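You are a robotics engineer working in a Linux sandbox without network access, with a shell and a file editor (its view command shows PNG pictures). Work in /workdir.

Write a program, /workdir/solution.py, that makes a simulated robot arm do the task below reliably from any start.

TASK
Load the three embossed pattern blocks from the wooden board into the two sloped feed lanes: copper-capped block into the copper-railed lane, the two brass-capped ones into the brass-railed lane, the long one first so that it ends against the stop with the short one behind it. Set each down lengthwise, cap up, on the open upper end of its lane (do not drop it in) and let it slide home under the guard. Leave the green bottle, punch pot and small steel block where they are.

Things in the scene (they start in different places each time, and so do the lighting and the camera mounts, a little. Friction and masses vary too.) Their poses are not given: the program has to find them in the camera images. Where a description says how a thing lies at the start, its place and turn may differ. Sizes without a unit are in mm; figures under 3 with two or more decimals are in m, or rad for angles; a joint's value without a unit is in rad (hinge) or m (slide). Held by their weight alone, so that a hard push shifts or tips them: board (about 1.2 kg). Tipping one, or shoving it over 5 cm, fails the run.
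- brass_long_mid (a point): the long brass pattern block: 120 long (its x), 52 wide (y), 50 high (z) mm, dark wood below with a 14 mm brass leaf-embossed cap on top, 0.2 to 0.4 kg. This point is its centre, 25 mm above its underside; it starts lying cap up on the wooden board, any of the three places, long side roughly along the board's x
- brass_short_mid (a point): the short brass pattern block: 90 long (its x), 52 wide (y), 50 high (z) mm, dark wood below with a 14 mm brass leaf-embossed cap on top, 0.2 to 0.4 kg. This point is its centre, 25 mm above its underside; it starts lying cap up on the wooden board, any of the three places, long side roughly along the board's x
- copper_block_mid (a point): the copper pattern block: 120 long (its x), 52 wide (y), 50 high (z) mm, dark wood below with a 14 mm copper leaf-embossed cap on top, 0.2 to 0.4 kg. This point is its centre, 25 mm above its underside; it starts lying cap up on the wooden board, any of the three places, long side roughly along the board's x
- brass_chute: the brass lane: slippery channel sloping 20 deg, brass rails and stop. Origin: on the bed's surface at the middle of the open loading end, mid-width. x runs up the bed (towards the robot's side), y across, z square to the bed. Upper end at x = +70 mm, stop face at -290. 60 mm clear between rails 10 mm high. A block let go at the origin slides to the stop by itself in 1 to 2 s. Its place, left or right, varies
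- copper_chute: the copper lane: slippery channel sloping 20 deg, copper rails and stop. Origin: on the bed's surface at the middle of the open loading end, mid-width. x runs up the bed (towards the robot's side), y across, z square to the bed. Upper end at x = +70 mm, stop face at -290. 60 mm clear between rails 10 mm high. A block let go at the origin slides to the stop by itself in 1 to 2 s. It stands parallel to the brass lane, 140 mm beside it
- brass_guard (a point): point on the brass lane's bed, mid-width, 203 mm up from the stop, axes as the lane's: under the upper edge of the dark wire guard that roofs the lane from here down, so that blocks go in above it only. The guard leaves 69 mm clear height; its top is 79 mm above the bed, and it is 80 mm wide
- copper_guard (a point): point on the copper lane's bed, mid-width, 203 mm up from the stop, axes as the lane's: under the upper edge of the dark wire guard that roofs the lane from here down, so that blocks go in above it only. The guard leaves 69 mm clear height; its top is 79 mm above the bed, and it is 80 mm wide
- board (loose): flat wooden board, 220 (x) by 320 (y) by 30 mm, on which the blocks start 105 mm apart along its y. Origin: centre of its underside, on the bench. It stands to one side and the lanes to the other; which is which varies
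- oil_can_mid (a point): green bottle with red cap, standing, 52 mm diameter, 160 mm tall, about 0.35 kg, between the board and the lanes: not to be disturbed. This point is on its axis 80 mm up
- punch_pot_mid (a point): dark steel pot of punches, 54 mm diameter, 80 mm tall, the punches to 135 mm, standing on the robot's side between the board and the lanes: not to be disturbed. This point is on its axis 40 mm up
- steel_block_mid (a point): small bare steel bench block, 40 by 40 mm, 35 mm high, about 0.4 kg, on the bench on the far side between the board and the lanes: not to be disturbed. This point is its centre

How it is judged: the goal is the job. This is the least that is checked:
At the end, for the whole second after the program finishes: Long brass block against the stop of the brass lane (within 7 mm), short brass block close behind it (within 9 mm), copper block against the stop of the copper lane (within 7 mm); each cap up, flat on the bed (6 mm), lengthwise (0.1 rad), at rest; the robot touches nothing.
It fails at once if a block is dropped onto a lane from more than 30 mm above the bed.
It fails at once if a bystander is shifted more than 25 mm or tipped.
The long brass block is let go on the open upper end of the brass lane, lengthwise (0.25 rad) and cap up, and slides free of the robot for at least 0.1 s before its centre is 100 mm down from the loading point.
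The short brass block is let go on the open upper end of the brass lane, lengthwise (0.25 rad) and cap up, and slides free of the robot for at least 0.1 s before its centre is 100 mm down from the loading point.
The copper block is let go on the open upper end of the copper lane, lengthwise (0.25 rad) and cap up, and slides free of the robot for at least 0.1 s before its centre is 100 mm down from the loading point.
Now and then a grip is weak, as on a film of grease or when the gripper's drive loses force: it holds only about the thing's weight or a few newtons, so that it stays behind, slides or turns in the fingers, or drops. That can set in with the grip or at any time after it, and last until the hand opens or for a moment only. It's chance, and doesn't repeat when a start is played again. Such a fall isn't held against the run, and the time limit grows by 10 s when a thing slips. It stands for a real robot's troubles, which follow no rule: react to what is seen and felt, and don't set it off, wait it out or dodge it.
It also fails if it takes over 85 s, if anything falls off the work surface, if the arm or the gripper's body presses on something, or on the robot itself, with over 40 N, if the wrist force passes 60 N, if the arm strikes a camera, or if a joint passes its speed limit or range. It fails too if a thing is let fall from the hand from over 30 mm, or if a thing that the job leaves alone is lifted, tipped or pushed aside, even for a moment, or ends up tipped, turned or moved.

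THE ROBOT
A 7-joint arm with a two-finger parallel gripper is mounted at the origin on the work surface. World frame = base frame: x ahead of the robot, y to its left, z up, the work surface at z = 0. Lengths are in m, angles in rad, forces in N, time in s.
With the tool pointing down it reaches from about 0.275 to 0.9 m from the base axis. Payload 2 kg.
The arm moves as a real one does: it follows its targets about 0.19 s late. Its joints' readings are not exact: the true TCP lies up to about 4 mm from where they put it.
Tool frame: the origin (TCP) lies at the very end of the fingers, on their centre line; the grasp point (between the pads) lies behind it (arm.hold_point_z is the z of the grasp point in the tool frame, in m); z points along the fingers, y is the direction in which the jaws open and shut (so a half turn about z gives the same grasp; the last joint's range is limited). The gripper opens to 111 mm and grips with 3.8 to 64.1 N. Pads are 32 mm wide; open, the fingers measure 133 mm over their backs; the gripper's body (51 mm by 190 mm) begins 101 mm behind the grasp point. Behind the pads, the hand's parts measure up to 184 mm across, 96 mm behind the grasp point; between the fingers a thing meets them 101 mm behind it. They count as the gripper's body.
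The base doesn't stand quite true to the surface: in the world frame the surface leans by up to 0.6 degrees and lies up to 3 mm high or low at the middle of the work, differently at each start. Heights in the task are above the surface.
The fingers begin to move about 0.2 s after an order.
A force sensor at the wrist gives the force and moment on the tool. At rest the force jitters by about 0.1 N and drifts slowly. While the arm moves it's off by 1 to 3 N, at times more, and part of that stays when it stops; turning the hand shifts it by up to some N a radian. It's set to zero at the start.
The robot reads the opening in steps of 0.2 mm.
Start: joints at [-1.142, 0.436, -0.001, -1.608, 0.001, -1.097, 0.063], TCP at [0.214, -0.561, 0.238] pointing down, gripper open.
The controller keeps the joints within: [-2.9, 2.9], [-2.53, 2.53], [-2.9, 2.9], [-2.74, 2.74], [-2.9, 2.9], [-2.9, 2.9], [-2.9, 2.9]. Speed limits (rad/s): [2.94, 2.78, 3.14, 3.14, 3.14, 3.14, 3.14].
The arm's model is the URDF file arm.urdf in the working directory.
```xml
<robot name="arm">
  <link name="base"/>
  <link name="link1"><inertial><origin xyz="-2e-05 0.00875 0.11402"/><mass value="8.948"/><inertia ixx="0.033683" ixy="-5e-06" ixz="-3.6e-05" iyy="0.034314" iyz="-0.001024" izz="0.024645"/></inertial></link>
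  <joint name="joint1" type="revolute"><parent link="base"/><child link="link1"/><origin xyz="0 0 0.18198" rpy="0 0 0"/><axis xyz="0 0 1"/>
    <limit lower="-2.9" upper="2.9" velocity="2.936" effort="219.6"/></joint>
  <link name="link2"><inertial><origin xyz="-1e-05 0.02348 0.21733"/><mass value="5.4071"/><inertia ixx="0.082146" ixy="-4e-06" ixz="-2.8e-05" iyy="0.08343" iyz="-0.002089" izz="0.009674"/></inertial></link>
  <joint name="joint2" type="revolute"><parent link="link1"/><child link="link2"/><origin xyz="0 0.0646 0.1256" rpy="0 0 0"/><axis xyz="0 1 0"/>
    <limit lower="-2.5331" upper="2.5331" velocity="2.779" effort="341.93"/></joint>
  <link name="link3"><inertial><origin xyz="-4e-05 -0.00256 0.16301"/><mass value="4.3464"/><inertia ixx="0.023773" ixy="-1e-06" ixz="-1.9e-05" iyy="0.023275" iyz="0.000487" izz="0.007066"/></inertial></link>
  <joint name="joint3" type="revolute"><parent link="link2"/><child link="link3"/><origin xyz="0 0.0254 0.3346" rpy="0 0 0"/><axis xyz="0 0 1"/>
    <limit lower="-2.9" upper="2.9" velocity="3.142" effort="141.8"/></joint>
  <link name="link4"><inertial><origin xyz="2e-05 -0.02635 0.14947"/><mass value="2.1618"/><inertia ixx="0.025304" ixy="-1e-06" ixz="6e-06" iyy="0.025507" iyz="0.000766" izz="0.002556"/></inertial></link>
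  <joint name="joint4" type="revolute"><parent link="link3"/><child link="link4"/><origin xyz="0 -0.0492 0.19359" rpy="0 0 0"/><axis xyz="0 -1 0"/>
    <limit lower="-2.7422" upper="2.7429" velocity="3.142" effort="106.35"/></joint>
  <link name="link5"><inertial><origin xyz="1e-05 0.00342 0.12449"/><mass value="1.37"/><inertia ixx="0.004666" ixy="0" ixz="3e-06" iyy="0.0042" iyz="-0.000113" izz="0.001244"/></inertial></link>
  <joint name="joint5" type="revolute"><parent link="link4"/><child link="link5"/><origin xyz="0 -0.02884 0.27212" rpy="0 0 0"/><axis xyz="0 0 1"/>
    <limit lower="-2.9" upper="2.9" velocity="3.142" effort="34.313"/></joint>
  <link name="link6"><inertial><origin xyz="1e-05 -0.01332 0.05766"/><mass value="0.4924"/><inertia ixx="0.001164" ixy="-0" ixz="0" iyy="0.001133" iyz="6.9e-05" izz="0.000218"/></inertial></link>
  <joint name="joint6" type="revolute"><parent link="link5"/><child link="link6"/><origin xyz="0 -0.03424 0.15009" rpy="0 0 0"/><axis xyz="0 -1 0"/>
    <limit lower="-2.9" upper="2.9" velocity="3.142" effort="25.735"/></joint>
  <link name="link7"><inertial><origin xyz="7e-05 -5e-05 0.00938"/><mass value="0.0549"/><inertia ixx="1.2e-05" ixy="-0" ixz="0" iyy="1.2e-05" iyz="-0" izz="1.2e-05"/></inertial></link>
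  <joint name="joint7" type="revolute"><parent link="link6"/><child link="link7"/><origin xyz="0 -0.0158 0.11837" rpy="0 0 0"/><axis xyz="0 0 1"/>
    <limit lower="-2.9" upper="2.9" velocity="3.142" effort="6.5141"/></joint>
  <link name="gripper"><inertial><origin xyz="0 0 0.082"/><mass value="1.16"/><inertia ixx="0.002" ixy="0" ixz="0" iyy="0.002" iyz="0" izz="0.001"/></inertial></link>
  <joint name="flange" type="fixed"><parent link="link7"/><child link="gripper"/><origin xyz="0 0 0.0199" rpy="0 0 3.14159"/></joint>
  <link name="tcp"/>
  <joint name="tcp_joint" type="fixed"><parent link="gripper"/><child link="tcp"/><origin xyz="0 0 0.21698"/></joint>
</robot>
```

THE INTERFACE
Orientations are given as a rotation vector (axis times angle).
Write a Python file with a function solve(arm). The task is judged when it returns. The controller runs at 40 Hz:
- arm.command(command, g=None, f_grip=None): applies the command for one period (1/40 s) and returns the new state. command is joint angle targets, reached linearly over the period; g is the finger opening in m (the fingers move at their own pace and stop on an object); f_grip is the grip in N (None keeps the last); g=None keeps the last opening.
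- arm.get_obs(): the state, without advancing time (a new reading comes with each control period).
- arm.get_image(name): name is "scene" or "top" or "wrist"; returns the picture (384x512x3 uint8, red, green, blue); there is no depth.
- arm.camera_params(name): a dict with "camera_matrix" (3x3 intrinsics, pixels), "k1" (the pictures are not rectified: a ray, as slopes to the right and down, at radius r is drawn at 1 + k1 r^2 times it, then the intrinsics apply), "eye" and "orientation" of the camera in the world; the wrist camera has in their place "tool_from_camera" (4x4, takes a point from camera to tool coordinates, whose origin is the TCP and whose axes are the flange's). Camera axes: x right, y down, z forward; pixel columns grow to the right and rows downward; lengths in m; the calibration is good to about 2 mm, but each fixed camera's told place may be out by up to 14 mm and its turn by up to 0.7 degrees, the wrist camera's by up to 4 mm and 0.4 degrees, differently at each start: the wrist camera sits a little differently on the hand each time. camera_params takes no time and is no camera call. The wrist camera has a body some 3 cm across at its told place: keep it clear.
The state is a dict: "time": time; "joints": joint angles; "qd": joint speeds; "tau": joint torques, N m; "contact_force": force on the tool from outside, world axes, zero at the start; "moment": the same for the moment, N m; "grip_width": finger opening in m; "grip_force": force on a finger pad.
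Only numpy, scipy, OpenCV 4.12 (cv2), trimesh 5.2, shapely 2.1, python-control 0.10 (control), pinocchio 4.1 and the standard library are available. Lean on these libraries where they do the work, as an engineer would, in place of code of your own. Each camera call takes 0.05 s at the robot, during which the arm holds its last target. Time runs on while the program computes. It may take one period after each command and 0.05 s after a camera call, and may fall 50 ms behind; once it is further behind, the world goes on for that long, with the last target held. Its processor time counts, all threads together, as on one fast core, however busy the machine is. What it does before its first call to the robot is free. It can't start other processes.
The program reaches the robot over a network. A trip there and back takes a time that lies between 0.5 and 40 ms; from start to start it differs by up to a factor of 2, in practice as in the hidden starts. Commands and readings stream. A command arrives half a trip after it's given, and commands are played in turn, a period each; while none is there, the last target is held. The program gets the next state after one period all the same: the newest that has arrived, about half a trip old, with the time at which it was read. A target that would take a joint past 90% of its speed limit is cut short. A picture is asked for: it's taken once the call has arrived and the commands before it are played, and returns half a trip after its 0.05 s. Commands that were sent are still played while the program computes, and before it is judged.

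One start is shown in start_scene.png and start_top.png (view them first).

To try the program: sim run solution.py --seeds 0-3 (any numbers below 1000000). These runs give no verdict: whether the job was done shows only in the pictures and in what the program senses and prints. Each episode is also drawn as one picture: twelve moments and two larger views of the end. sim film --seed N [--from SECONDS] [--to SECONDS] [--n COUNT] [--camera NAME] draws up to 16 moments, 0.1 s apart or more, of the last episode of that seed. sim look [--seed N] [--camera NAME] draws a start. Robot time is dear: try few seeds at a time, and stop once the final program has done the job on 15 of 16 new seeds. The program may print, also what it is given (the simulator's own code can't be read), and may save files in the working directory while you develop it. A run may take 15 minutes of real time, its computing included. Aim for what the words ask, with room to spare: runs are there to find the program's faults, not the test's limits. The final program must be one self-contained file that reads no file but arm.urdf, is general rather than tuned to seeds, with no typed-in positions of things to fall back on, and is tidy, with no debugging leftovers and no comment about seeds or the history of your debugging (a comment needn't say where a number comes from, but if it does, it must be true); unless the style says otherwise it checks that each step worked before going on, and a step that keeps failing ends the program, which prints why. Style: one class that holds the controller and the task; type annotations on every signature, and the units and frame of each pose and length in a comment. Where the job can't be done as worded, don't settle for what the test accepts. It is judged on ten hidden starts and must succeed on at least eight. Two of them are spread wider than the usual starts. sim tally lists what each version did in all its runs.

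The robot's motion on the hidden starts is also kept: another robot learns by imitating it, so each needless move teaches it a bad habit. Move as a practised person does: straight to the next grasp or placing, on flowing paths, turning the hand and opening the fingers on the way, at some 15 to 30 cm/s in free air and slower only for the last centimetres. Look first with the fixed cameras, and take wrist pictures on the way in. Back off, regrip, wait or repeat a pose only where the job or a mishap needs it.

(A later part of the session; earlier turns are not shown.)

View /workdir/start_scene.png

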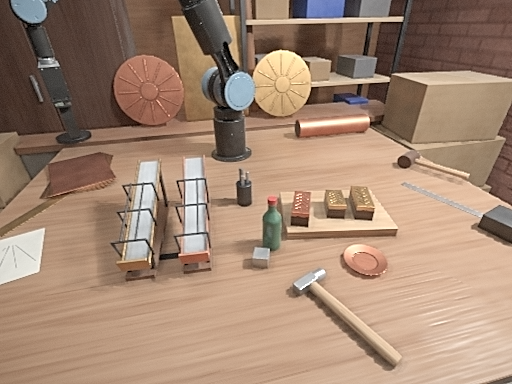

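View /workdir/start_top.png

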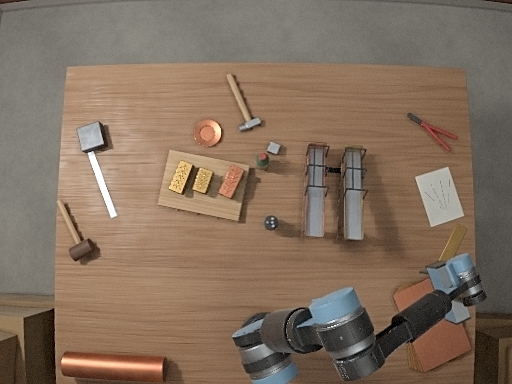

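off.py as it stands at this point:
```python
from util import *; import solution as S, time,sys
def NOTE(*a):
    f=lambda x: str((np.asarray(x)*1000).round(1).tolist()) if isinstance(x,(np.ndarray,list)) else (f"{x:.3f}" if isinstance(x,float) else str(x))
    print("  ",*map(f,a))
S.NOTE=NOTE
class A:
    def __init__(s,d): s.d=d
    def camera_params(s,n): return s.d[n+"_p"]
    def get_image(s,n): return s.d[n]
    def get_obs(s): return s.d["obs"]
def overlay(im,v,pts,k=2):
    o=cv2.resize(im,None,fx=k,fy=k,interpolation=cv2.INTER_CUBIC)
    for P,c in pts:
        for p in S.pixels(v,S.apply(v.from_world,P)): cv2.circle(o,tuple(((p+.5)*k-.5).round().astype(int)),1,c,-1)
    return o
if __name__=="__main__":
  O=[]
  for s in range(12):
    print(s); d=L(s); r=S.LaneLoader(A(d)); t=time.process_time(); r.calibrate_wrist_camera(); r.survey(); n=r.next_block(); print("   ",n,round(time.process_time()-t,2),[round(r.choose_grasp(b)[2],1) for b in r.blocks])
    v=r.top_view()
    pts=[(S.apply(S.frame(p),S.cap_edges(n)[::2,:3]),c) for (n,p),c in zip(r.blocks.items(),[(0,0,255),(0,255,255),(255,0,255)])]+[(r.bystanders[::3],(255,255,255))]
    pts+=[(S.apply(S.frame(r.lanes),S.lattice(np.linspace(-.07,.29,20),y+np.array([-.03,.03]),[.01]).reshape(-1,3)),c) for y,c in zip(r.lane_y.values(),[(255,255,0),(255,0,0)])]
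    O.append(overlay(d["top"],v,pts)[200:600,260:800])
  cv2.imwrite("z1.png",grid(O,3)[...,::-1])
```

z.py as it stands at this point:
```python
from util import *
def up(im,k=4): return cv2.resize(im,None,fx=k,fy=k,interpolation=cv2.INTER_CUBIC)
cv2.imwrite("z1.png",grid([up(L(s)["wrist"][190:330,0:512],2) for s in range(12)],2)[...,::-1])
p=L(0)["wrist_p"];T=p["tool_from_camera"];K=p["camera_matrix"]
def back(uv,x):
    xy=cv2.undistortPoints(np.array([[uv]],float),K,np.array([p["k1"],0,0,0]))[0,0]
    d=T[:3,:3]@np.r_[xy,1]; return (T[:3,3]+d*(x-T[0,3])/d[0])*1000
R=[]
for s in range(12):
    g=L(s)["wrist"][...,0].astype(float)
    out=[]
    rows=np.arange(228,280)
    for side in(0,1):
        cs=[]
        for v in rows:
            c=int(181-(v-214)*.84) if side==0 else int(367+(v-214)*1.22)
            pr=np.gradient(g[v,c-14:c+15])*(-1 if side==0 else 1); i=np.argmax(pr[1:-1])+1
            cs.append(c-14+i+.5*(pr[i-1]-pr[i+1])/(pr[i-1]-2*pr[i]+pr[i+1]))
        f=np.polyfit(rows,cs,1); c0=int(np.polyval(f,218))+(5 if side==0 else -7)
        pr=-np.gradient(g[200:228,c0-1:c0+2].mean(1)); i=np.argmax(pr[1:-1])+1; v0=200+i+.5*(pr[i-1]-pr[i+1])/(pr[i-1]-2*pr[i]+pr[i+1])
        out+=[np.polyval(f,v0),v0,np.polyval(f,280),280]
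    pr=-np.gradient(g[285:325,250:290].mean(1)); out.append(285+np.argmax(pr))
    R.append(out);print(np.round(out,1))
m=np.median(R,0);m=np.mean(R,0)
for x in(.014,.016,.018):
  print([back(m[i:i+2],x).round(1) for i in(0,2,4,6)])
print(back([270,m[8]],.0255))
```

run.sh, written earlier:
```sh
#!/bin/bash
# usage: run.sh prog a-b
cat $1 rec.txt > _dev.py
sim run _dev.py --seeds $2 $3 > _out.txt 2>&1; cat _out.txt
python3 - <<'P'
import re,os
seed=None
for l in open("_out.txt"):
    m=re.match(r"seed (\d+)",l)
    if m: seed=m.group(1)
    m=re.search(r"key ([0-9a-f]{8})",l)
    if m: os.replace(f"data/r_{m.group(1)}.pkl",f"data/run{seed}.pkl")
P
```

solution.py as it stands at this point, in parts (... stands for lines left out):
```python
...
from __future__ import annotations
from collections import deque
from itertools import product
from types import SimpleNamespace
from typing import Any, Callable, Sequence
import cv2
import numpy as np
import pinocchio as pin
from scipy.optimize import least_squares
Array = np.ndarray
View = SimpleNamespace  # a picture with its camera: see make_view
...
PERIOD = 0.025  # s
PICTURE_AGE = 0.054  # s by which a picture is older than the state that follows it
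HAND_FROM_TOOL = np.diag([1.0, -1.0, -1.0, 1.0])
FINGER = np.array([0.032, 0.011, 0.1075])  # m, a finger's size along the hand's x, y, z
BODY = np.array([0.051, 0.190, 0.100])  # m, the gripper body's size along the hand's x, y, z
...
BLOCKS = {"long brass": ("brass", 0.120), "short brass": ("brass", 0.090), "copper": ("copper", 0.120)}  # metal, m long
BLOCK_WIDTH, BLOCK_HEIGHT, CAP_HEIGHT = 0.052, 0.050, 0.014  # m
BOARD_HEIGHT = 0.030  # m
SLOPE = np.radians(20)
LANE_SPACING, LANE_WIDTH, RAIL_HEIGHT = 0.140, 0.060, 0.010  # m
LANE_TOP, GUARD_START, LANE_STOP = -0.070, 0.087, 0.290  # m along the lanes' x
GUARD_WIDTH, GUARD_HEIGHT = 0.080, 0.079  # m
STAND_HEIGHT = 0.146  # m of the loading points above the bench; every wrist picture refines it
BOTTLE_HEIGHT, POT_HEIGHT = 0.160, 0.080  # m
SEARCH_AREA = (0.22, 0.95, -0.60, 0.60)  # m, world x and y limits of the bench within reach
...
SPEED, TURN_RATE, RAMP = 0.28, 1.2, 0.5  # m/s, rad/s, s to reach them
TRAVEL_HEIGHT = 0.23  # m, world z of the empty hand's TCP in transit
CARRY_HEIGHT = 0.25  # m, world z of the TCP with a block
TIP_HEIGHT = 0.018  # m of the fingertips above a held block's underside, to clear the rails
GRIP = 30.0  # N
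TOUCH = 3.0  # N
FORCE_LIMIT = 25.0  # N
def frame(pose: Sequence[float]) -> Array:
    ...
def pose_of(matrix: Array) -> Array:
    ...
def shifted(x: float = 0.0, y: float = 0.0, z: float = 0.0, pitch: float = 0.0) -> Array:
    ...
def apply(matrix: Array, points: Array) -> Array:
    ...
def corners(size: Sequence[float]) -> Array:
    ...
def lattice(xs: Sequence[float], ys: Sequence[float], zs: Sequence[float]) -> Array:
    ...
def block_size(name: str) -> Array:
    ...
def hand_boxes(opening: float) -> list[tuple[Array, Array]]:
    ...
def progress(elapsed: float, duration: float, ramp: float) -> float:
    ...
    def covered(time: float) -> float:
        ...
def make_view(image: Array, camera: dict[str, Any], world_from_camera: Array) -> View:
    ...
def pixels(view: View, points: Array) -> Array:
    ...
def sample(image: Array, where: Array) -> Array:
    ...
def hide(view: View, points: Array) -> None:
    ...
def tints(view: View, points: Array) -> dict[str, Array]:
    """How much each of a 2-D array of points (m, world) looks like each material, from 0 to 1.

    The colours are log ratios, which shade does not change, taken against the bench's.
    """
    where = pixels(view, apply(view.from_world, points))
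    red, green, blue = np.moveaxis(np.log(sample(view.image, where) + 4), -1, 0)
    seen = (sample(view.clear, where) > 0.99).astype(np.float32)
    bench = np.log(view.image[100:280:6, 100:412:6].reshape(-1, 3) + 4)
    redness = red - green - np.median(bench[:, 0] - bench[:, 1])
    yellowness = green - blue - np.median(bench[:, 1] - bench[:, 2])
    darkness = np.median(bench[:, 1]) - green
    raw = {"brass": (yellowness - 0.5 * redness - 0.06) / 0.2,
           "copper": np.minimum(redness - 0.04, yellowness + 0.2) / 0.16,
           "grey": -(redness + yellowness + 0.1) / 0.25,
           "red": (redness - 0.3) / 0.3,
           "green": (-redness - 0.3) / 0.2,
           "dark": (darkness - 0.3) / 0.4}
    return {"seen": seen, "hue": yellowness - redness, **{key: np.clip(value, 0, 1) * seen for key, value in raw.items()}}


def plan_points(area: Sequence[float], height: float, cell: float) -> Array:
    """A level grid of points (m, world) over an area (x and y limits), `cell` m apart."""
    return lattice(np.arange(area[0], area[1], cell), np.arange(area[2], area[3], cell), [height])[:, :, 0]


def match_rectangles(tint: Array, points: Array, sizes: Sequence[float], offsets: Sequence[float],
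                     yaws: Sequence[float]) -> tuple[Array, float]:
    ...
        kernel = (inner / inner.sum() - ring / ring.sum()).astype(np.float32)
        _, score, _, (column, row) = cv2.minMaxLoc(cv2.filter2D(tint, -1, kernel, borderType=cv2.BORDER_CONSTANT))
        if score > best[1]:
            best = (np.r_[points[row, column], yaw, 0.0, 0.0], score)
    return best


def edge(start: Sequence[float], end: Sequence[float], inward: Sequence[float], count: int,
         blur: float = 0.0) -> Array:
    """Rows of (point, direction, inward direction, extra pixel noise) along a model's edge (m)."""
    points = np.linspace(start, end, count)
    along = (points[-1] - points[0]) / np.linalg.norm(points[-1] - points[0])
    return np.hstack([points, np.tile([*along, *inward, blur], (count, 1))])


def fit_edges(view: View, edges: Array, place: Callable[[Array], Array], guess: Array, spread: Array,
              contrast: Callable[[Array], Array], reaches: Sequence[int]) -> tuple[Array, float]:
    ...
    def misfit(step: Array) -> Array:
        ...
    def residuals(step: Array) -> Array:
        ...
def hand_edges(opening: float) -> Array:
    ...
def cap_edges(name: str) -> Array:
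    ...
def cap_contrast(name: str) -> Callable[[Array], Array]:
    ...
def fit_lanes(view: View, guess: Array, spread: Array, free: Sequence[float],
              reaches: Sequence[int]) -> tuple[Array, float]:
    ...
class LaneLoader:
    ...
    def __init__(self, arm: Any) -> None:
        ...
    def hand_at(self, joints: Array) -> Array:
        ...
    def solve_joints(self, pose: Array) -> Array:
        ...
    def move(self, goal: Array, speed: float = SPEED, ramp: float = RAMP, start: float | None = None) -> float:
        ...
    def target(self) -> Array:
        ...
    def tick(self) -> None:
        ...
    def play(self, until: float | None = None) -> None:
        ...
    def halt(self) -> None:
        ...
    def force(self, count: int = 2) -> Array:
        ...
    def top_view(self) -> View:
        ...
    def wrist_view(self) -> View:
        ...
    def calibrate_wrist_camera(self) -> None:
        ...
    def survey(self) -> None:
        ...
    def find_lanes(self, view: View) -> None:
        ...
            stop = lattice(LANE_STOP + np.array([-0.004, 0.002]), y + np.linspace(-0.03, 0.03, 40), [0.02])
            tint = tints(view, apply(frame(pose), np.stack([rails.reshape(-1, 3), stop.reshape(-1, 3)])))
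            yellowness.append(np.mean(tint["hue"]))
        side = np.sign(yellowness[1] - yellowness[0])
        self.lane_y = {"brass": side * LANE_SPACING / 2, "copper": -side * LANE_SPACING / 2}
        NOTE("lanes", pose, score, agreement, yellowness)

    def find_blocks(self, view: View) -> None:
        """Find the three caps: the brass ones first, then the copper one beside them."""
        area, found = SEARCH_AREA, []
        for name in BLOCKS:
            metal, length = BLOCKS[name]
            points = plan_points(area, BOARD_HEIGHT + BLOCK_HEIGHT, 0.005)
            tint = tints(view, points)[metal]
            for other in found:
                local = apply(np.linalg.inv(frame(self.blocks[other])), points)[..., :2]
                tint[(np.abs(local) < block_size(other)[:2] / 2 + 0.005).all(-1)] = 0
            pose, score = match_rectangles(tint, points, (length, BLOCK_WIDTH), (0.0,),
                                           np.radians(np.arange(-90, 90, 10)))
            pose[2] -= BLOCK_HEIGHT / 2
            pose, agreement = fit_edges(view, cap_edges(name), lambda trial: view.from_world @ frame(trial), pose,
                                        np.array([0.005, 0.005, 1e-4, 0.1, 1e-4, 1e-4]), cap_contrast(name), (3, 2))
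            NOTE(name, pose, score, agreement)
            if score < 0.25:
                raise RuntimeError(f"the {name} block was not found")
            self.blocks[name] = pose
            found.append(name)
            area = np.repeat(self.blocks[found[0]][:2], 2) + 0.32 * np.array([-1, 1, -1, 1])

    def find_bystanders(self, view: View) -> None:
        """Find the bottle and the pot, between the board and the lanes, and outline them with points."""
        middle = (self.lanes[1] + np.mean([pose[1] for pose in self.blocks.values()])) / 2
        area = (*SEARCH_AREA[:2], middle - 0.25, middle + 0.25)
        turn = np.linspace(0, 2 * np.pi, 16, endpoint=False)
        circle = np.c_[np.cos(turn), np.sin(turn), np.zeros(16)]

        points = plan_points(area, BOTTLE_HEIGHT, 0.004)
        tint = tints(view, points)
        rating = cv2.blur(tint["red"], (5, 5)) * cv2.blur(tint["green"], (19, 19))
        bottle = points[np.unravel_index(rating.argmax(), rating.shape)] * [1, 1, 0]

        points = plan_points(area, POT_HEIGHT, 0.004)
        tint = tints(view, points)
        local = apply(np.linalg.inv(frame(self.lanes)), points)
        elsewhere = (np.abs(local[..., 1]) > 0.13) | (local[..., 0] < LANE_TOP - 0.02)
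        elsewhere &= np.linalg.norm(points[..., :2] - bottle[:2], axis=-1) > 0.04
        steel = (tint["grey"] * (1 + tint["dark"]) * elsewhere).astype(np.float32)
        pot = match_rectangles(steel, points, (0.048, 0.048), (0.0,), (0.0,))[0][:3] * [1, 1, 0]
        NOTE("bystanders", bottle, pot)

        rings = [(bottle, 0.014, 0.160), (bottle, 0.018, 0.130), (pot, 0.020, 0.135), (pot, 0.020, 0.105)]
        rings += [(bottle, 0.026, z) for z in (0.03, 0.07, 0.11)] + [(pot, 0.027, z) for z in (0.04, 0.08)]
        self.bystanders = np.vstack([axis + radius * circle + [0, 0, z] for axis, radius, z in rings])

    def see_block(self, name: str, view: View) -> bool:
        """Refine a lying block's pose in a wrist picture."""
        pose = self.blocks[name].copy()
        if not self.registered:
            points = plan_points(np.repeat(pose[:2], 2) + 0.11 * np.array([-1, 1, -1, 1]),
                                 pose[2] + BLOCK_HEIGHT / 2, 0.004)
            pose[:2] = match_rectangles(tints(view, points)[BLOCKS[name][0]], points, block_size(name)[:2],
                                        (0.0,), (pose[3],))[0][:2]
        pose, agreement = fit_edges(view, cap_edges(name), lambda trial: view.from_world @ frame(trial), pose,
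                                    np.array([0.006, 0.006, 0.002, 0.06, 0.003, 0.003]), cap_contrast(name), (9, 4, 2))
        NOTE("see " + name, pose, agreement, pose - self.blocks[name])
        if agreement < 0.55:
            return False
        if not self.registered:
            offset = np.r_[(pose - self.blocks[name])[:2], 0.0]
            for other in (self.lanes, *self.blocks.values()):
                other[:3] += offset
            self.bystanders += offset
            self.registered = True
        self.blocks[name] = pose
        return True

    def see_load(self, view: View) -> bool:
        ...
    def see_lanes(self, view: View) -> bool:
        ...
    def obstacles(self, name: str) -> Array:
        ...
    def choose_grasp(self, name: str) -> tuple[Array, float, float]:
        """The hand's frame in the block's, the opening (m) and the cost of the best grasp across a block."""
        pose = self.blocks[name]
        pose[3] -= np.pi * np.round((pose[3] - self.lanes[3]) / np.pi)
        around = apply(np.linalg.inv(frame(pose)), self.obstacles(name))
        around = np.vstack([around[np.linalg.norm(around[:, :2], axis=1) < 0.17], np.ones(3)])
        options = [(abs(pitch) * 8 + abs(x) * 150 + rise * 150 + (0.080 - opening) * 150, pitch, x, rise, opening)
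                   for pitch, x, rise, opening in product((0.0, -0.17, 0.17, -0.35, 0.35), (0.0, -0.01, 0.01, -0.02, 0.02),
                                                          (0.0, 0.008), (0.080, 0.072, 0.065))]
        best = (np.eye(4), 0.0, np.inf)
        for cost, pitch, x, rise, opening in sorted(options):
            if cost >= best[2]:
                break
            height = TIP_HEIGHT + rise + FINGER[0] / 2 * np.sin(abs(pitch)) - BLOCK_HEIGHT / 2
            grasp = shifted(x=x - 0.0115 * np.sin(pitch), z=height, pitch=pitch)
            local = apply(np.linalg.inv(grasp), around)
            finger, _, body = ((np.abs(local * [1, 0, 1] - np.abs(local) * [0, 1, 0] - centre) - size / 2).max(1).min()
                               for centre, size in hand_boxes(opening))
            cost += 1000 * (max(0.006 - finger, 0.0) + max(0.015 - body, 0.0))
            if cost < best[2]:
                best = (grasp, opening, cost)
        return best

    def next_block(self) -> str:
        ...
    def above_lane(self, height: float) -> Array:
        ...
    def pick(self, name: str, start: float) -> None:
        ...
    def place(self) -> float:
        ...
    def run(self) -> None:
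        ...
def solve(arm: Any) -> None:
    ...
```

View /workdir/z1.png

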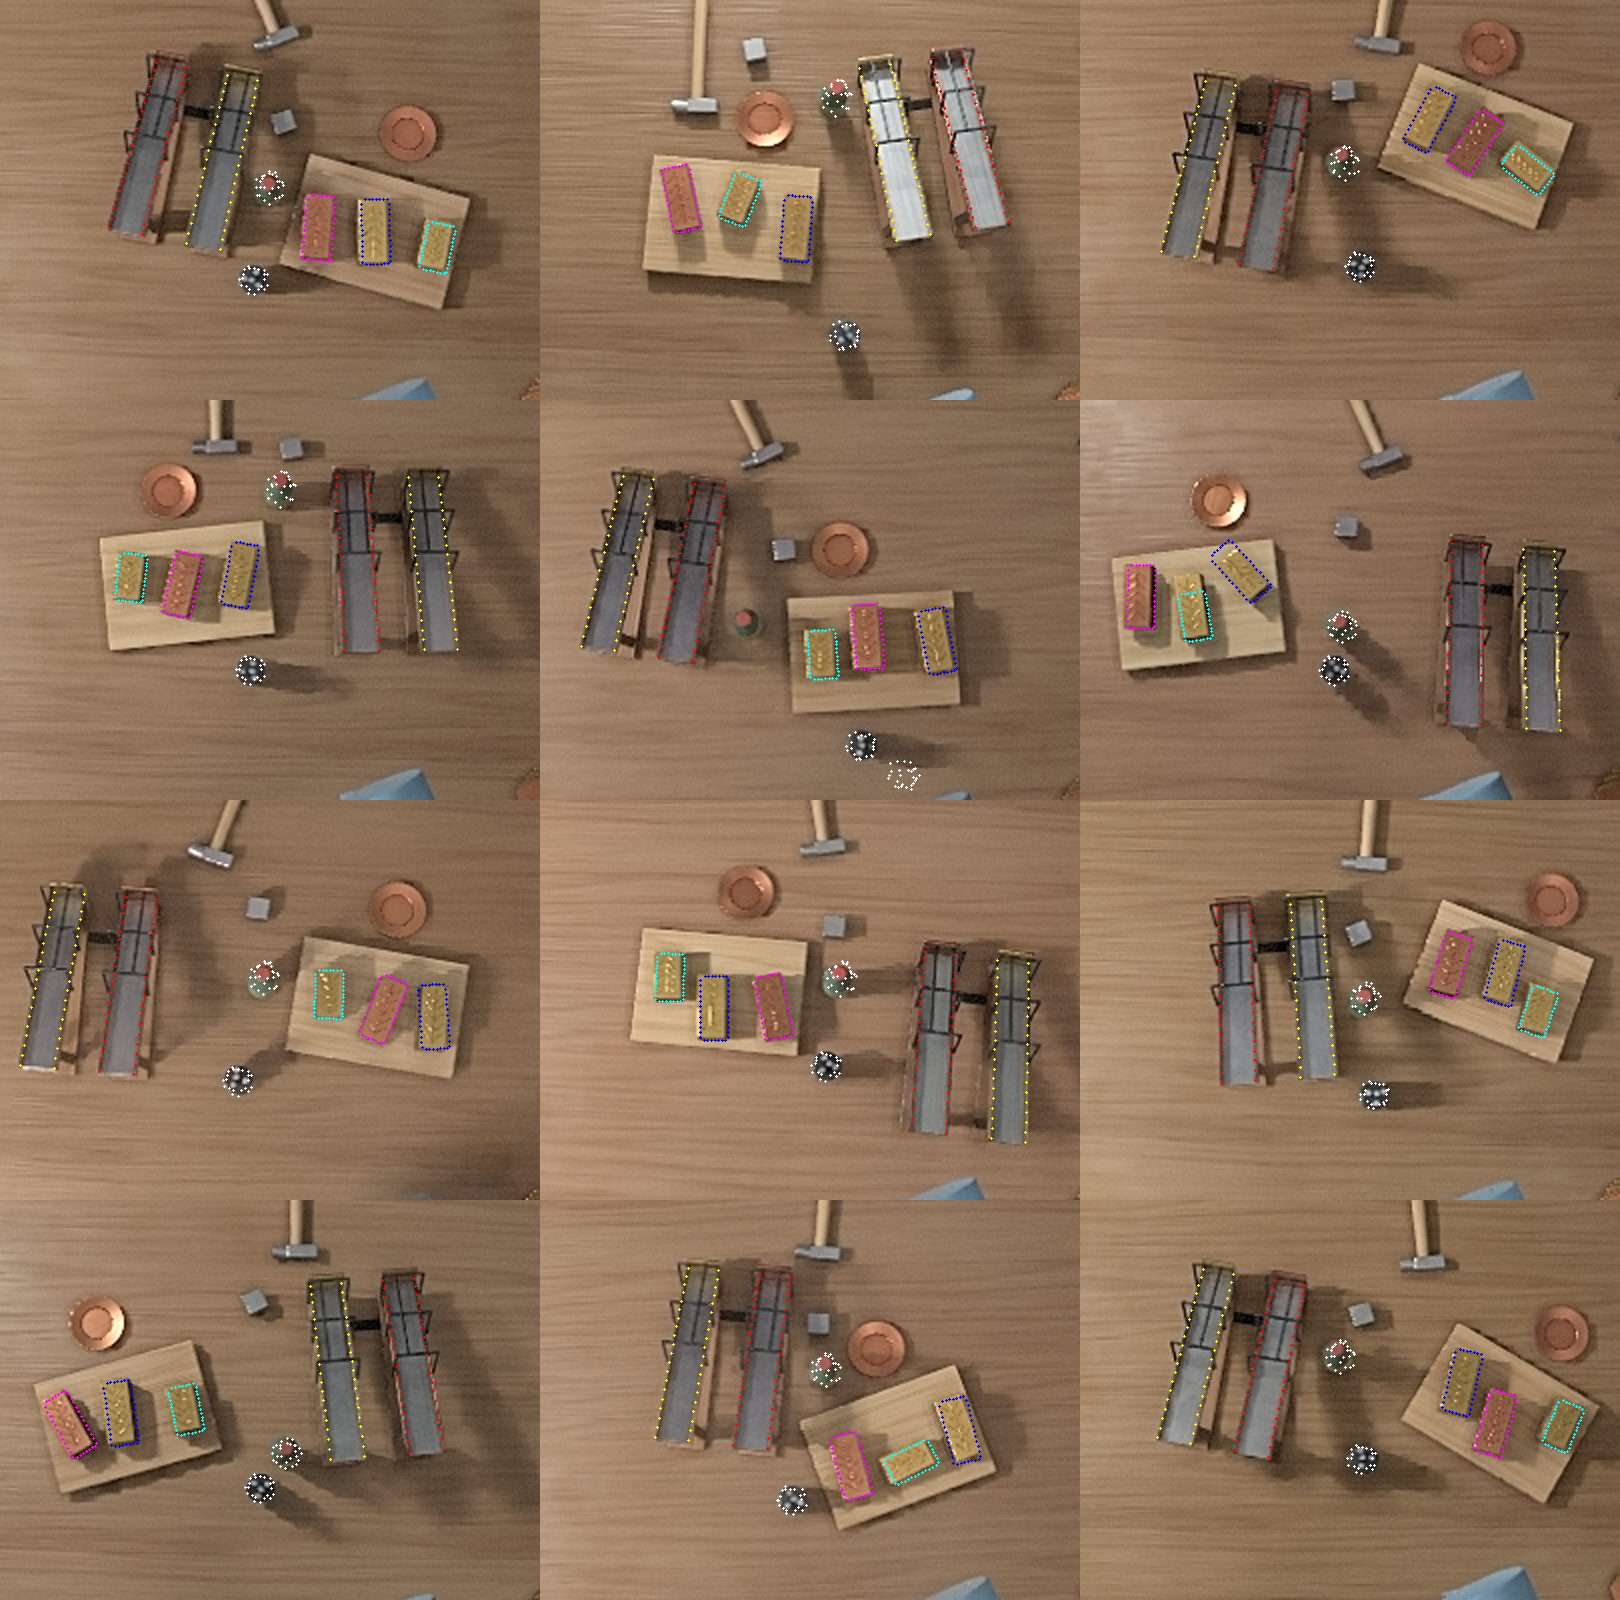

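```bash
cd /workdir; cat > z.py <<'E'
from off import *
O=[]
for s,ar in((5,(.4,.7,.1,.45)),(1,(.4,.7,-.05,.3)),(4,(.35,.65,-.2,.15)),(9,(.4,.7,.1,.45))):
    d=L(s); r=S.LaneLoader(A(d)); v=r.top_view(); P=S.plan_points(ar,.08,.001)[:300,:350]; t=S.tints(v,P)
    im=S.sample(v.image,S.pixels(v,S.apply(v.from_world,P)))
    O+=[im]+[np.dstack([t[k]*255]*3) for k in("brass","copper","dark")]+[np.dstack([t["red"],t["green"],t["grey"]])*255]
cv2.imwrite("z1.png",grid(O,5)[...,::-1].astype(np.uint8))
E
python3 z.py
```

View /workdir/z1.png

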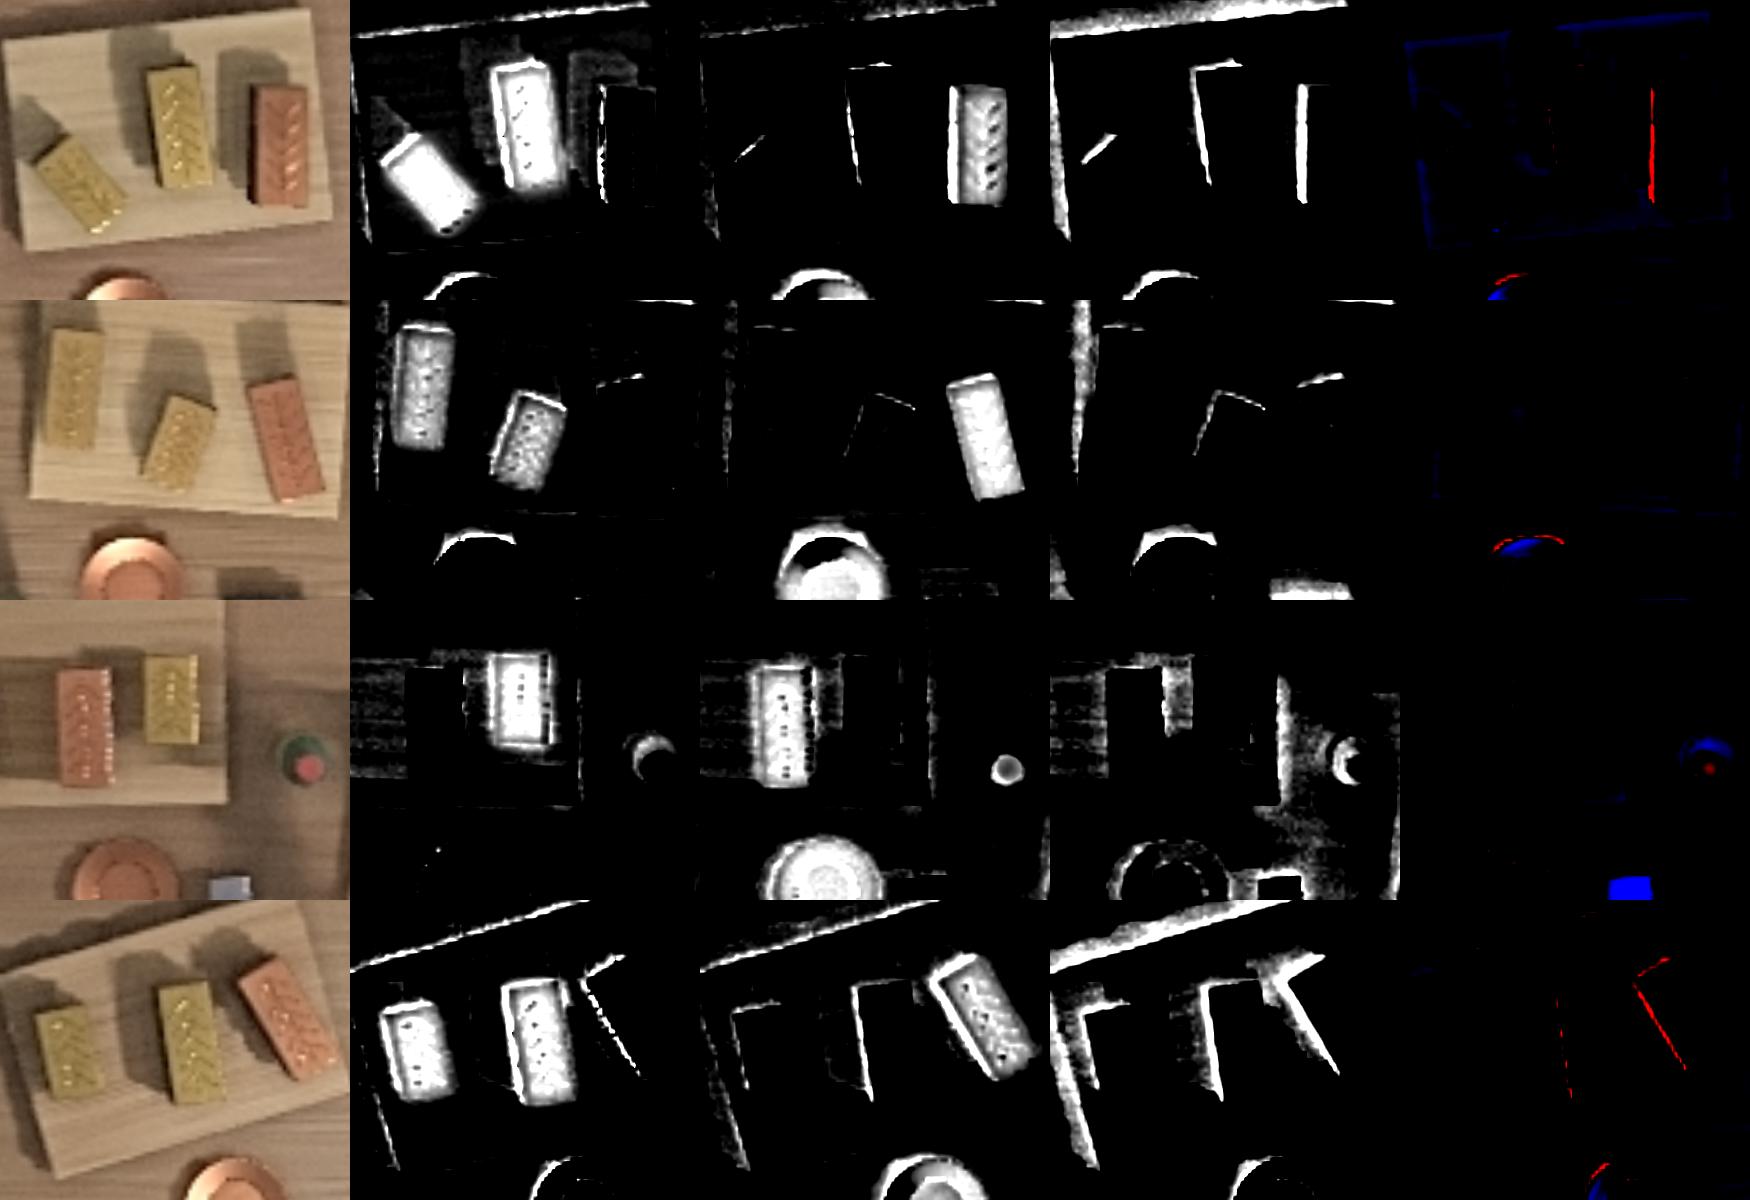

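```bash
cd /workdir; python3 - <<'E'
s=open("solution.py").read()
a=s.index("    darkness = np.median"); b=s.index("def plan_points")
s=s[:a]+'''    dark = np.clip((np.median(bench[:, 1]) - green - 0.3) / 0.4, 0, 1)
    raw = {"brass": np.minimum((yellowness - 0.5 * redness - 0.06) / 0.2, 1 - dark),
           "copper": np.minimum(np.minimum(redness - 0.04, yellowness + 0.2) / 0.16, 1 - dark),
           "grey": -(redness + yellowness + 0.1) / 0.25,
           "red": (redness - 0.12) / 0.25,
           "green": np.minimum(-redness - 0.1, yellowness - redness - 0.1) / 0.15,
           "dark": dark}
    return {"seen": seen, "hue": yellowness - redness,
            **{key: np.clip(value, 0, 1) * seen for key, value in raw.items()}}


def around(pose: Array, reach: float) -> Array:
    """The x and y limits (m) of a square that reaches `reach` m from a pose."""
    return np.repeat(pose[:2], 2) + reach * np.array([-1, 1, -1, 1])


'''+s[b:]
a=s.index("    def find_blocks"); b=s.index("    def find_bystanders")
s=s[:a]+'''    def find_blocks(self, view: View) -> None:
        """Find the two brass caps, tell the long one from the short one, and find the copper cap beside them."""
        height, yaws = BOARD_HEIGHT + BLOCK_HEIGHT, np.radians(np.arange(-90, 90, 12))
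        points = plan_points(SEARCH_AREA, height, 0.007)
        tint, spots = tints(view, points)["brass"], []
        for _ in range(2):
            spots.append(match_rectangles(tint, points, (0.105, BLOCK_WIDTH), (0.0,), yaws)[0])
            local = apply(np.linalg.inv(frame(spots[-1])), points)
            tint[(np.abs(local[..., :2]) < (0.07, 0.035)).all(-1)] = 0
        pairings = [{name: match_cap(view, name, around(spot, 0.1), height, spot[3] + np.radians([-6, 0, 6]))
                     for name, spot in zip(("long brass", "short brass"), order)} for order in (spots, spots[::-1])]
        NOTE("pairings", [sum(score for _, score in pairing.values()) for pairing in pairings])
        matches = max(pairings, key=lambda pairing: sum(score for _, score in pairing.values()))
        matches["copper"] = match_cap(view, "copper", around(np.mean(spots, axis=0), 0.25), height, yaws)
        for name, (pose, score) in matches.items():
            if score < 0.25:
                raise RuntimeError(f"the {name} block was not found")
            self.blocks[name], _ = fit_edges(
                view, cap_edges(name), lambda trial: view.from_world @ frame(trial), pose,
                np.array([0.004, 0.004, 1e-4, 0.08, 1e-4, 1e-4]), cap_contrast(name), (2,))
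            NOTE(name, self.blocks[name], score)

'''+s[b:]
s=s.replace('''def edge(start''','''def match_cap(view: View, name: str, area: Sequence[float], height: float,
              yaws: Sequence[float]) -> tuple[Array, float]:
    """Best pose (world) and score of a block within an area (x and y limits), its cap `height` m up."""
    points = plan_points(area, height, 0.004)
    pose, score = match_rectangles(tints(view, points)[BLOCKS[name][0]], points, block_size(name)[:2], (0.0,), yaws)
    pose[2] -= BLOCK_HEIGHT / 2
    return pose, score


def edge(start''')
a=s.index("            points = plan_points(np.repeat(pose[:2]"); b=s.index("        pose, agreement = fit_edges(view, cap_edges(name), lambda trial: view.from_world @ frame(trial), pose,\n                                    np.array([0.006")
s=s[:a]+"            pose, _ = match_cap(view, name, around(pose, 0.11), pose[2] + BLOCK_HEIGHT / 2, (pose[3],))\n"+s[b:]
s=s.replace("around = apply(","nearby = apply(").replace("around = np.vstack([around[np.linalg.norm(around[","nearby = np.vstack([nearby[np.linalg.norm(nearby[").replace("inv(grasp), around)","inv(grasp), nearby)")
open("solution.py","w").write(s)
E
python3 off.py | grep -E "pair|byst|^    [a-z]"; ./run.sh solution.py 2-2
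```

```text
   pairings [1179.0, 999.1]
   bystanders [568.0, -9.6, 0.0] [396.0, 18.4, 0.0]
    long brass 0.27 [0.0, 0.0, 0.0]
   pairings [960.8, 835.4]
   bystanders [732.0, -46.0, 0.0] [292.0, -70.0, 0.0]
    long brass 0.2 [0.0, 0.0, 0.0]
   pairings [1084.0, 992.7]
   bystanders [616.0, 32.4, 0.0] [420.0, 0.4, 0.0]
    copper 0.21 [0.0, 0.0, 0.0]
   pairings [1087.9, 1287.2]
   bystanders [728.0, -39.9, 0.0] [388.0, 12.1, 0.0]
    long brass 0.21 [0.0, 0.0, 0.0]
   pairings [1072.7, 1227.4]
   bystanders [512.0, 99.8, 0.0] [276.0, -100.2, 0.0]
    long brass 0.21 [0.0, 0.0, 0.0]
   pairings [1190.0, 1397.3]
   bystanders [488.0, -3.4, 0.0] [404.0, 8.6, 0.0]
    long brass 0.2 [0.0, 0.0, 0.0]
   pairings [1000.6, 1227.0]
   bystanders [600.0, -9.6, 0.0] [408.0, 30.4, 0.0]
    long brass 0.21 [0.0, 0.0, 0.0]
   pairings [1265.2, 1307.7]
   bystanders [592.0, -50.0, 0.0] [432.0, -26.0, 0.0]
    copper 0.27 [0.0, 0.0, 0.0]
   pairings [1229.5, 1047.8]
   bystanders [544.0, -37.8, 0.0] [368.0, -61.8, 0.0]
    long brass 0.31 [0.0, 0.0, 0.0]
   pairings [1348.4, 1166.1]
   bystanders [472.0, -26.0, 0.0] [404.0, 22.0, 0.0]
    long brass 0.31 [0.0, 0.0, 0.0]
   pairings [1125.6, 1046.9]
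   bystanders [600.0, -6.7, 0.0] [356.0, 65.3, 0.0]
    long brass 0.24 [0.0, 0.0, 0.0]
   pairings [1289.9, 1081.0]
   bystanders [592.0, 27.1, 0.0] [396.0, -16.9, 0.0]
    copper 0.23 [1.2, 0.0, 1.2]
seed 2: ran (30.04 s, 0.12 s of it while the program computed)
  peaks (forces smoothed over 0.04 s; joint_speed as a share of its limit): {'wrist_N': 14.9, 'joint_speed': 0.31}
  printed:
    0.06 calib [-0.7, -2.5, -0.7, -1.6, -1.5, -1.2] 1.0000
    0.12 lanes [488.0, 239.6, 146.0, -145.3, 349.1, 0.0] 0.7575 0.7625 [-152.6999969482422, 67.0999984741211]
    0.19 pairings [1084.0, 992.7]
    0.19 long brass [694.0, -129.2, 55.0, -508.2, -0.0, 0.0] 0.5973
    0.19 short brass [597.0, -310.2, 55.0, 871.3, -0.0, -0.0] 0.4867
    0.19 copper [655.8, -217.0, 55.0, -575.3, -0.0, -0.0] 0.6865
    0.19 bystanders [616.0, 32.4, 0.0] [420.0, 0.4, 0.0]
    0.19 grasp [0.0, 0.0, -7.0, 0.0, -0.0, 0.0] 0.0800 0.0000
    2.11 see copper [645.2, -220.1, 54.8, -622.0, 0.0, 0.1] 0.4737 [-10.6, -3.0, -0.2, -46.7, 0.0, 0.1]
    2.82 see copper [644.2, -218.1, 52.4, -622.1, 0.9, 0.4] 0.7763 [-11.6, -1.1, -2.6, -46.8, 0.9, 0.4]
    4.27 gripped 0.0518 29.9824
    6.43 load [-1.6, -1.4, 1.3, -4.0, 39.6, 0.1] 0.9615 [-1.6, -1.4, -5.7, -4.0, 39.6, 0.1]
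    6.43 see lanes [476.6, 236.9, 146.1, -148.0, 347.4, -0.6] 0.6036 [0.2, -1.7, 0.1, -2.7, -1.6, -0.6]
    7.15 load [-1.9, -1.6, 0.7, -1.8, 41.1, 0.2] 0.9615 [-1.9, -1.6, -6.3, -1.8, 41.1, 0.2]
    7.15 see lanes [476.3, 236.1, 146.4, -150.1, 348.5, -0.1] 0.7273 [-0.3, -0.7, 0.3, -2.1, -0.6, -0.1]
    8.55 touch -0.0005
    8.85 grasp [0.0, 0.0, -7.0, 0.0, -0.0, 0.0] 0.0800 0.0000
    10.42 see long brass [691.6, -130.0, 56.7, -472.7, 0.2, -0.5] 0.5686 [9.2, 0.3, 1.7, 35.5, 0.2, -0.5]
    11.13 see long brass [693.3, -130.7, 56.8, -467.9, 0.5, -0.3] 0.8158 [1.7, -0.7, 0.2, 4.8, 0.3, 0.1]
    12.56 gripped 0.0520 29.9542
    14.89 load [-2.6, -1.6, -1.1, -3.6, 55.3, 0.2] 0.8846 [-2.6, -1.6, -8.1, -3.6, 55.3, 0.2]
    14.89 see lanes [476.1, 235.0, 146.1, -147.2, 349.0, -0.1] 0.8571 [-0.2, -1.2, -0.3, 2.9, -0.1, -0.1]
    15.61 load [-2.7, -1.6, -1.3, -3.7, 52.7, 0.2] 0.9231 [-2.7, -1.6, -8.3, -3.7, 52.7, 0.2]
    15.61 see lanes [475.2, 236.1, 146.3, -149.5, 349.6, -2.0] 0.7573 [-0.9, 1.1, 0.2, -2.3, 0.5, -2.0]
    16.66 touch 0.0043
    16.98 grasp [0.0, 0.0, -7.0, 0.0, -0.0, 0.0] 0.0800 0.0000
    19.48 see short brass [599.0, -309.0, 54.7, 898.5, -1.1, -0.4] 0.9038 [13.6, 2.3, -0.3, 27.3, -1.1, -0.4]
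    20.19 see short brass [600.6, -309.4, 57.8, 880.9, -0.6, -0.4] 0.8421 [1.7, -0.5, 3.1, -17.7, 0.4, 0.0]
    21.64 gripped 0.0518 29.9866
    24.53 load [-6.0, -1.1, -2.1, -1.7, 74.3, 0.1] 0.8636 [-6.0, -1.1, -9.1, -1.7, 74.3, 0.1]
    24.53 see lanes [477.9, 236.3, 148.2, -153.6, 345.3, -2.2] 0.7647 [2.7, 0.2, 1.9, -4.1, -3.8, -2.2]
    25.25 load [-5.9, -0.6, -0.9, 0.7, 52.4, 0.1] 0.5500 [-5.9, -0.6, -7.9, 0.7, 52.4, 0.1]
    25.25 see lanes [475.7, 236.2, 146.7, -150.7, 351.1, -2.7] 0.8496 [-2.2, -0.1, -1.5, 2.9, 2.1, -2.7]
    26.20 touch 0.0062
    key 54409434
seed 2 drawn, picture: /workdir/pics/film_14_2.png
1 run
```

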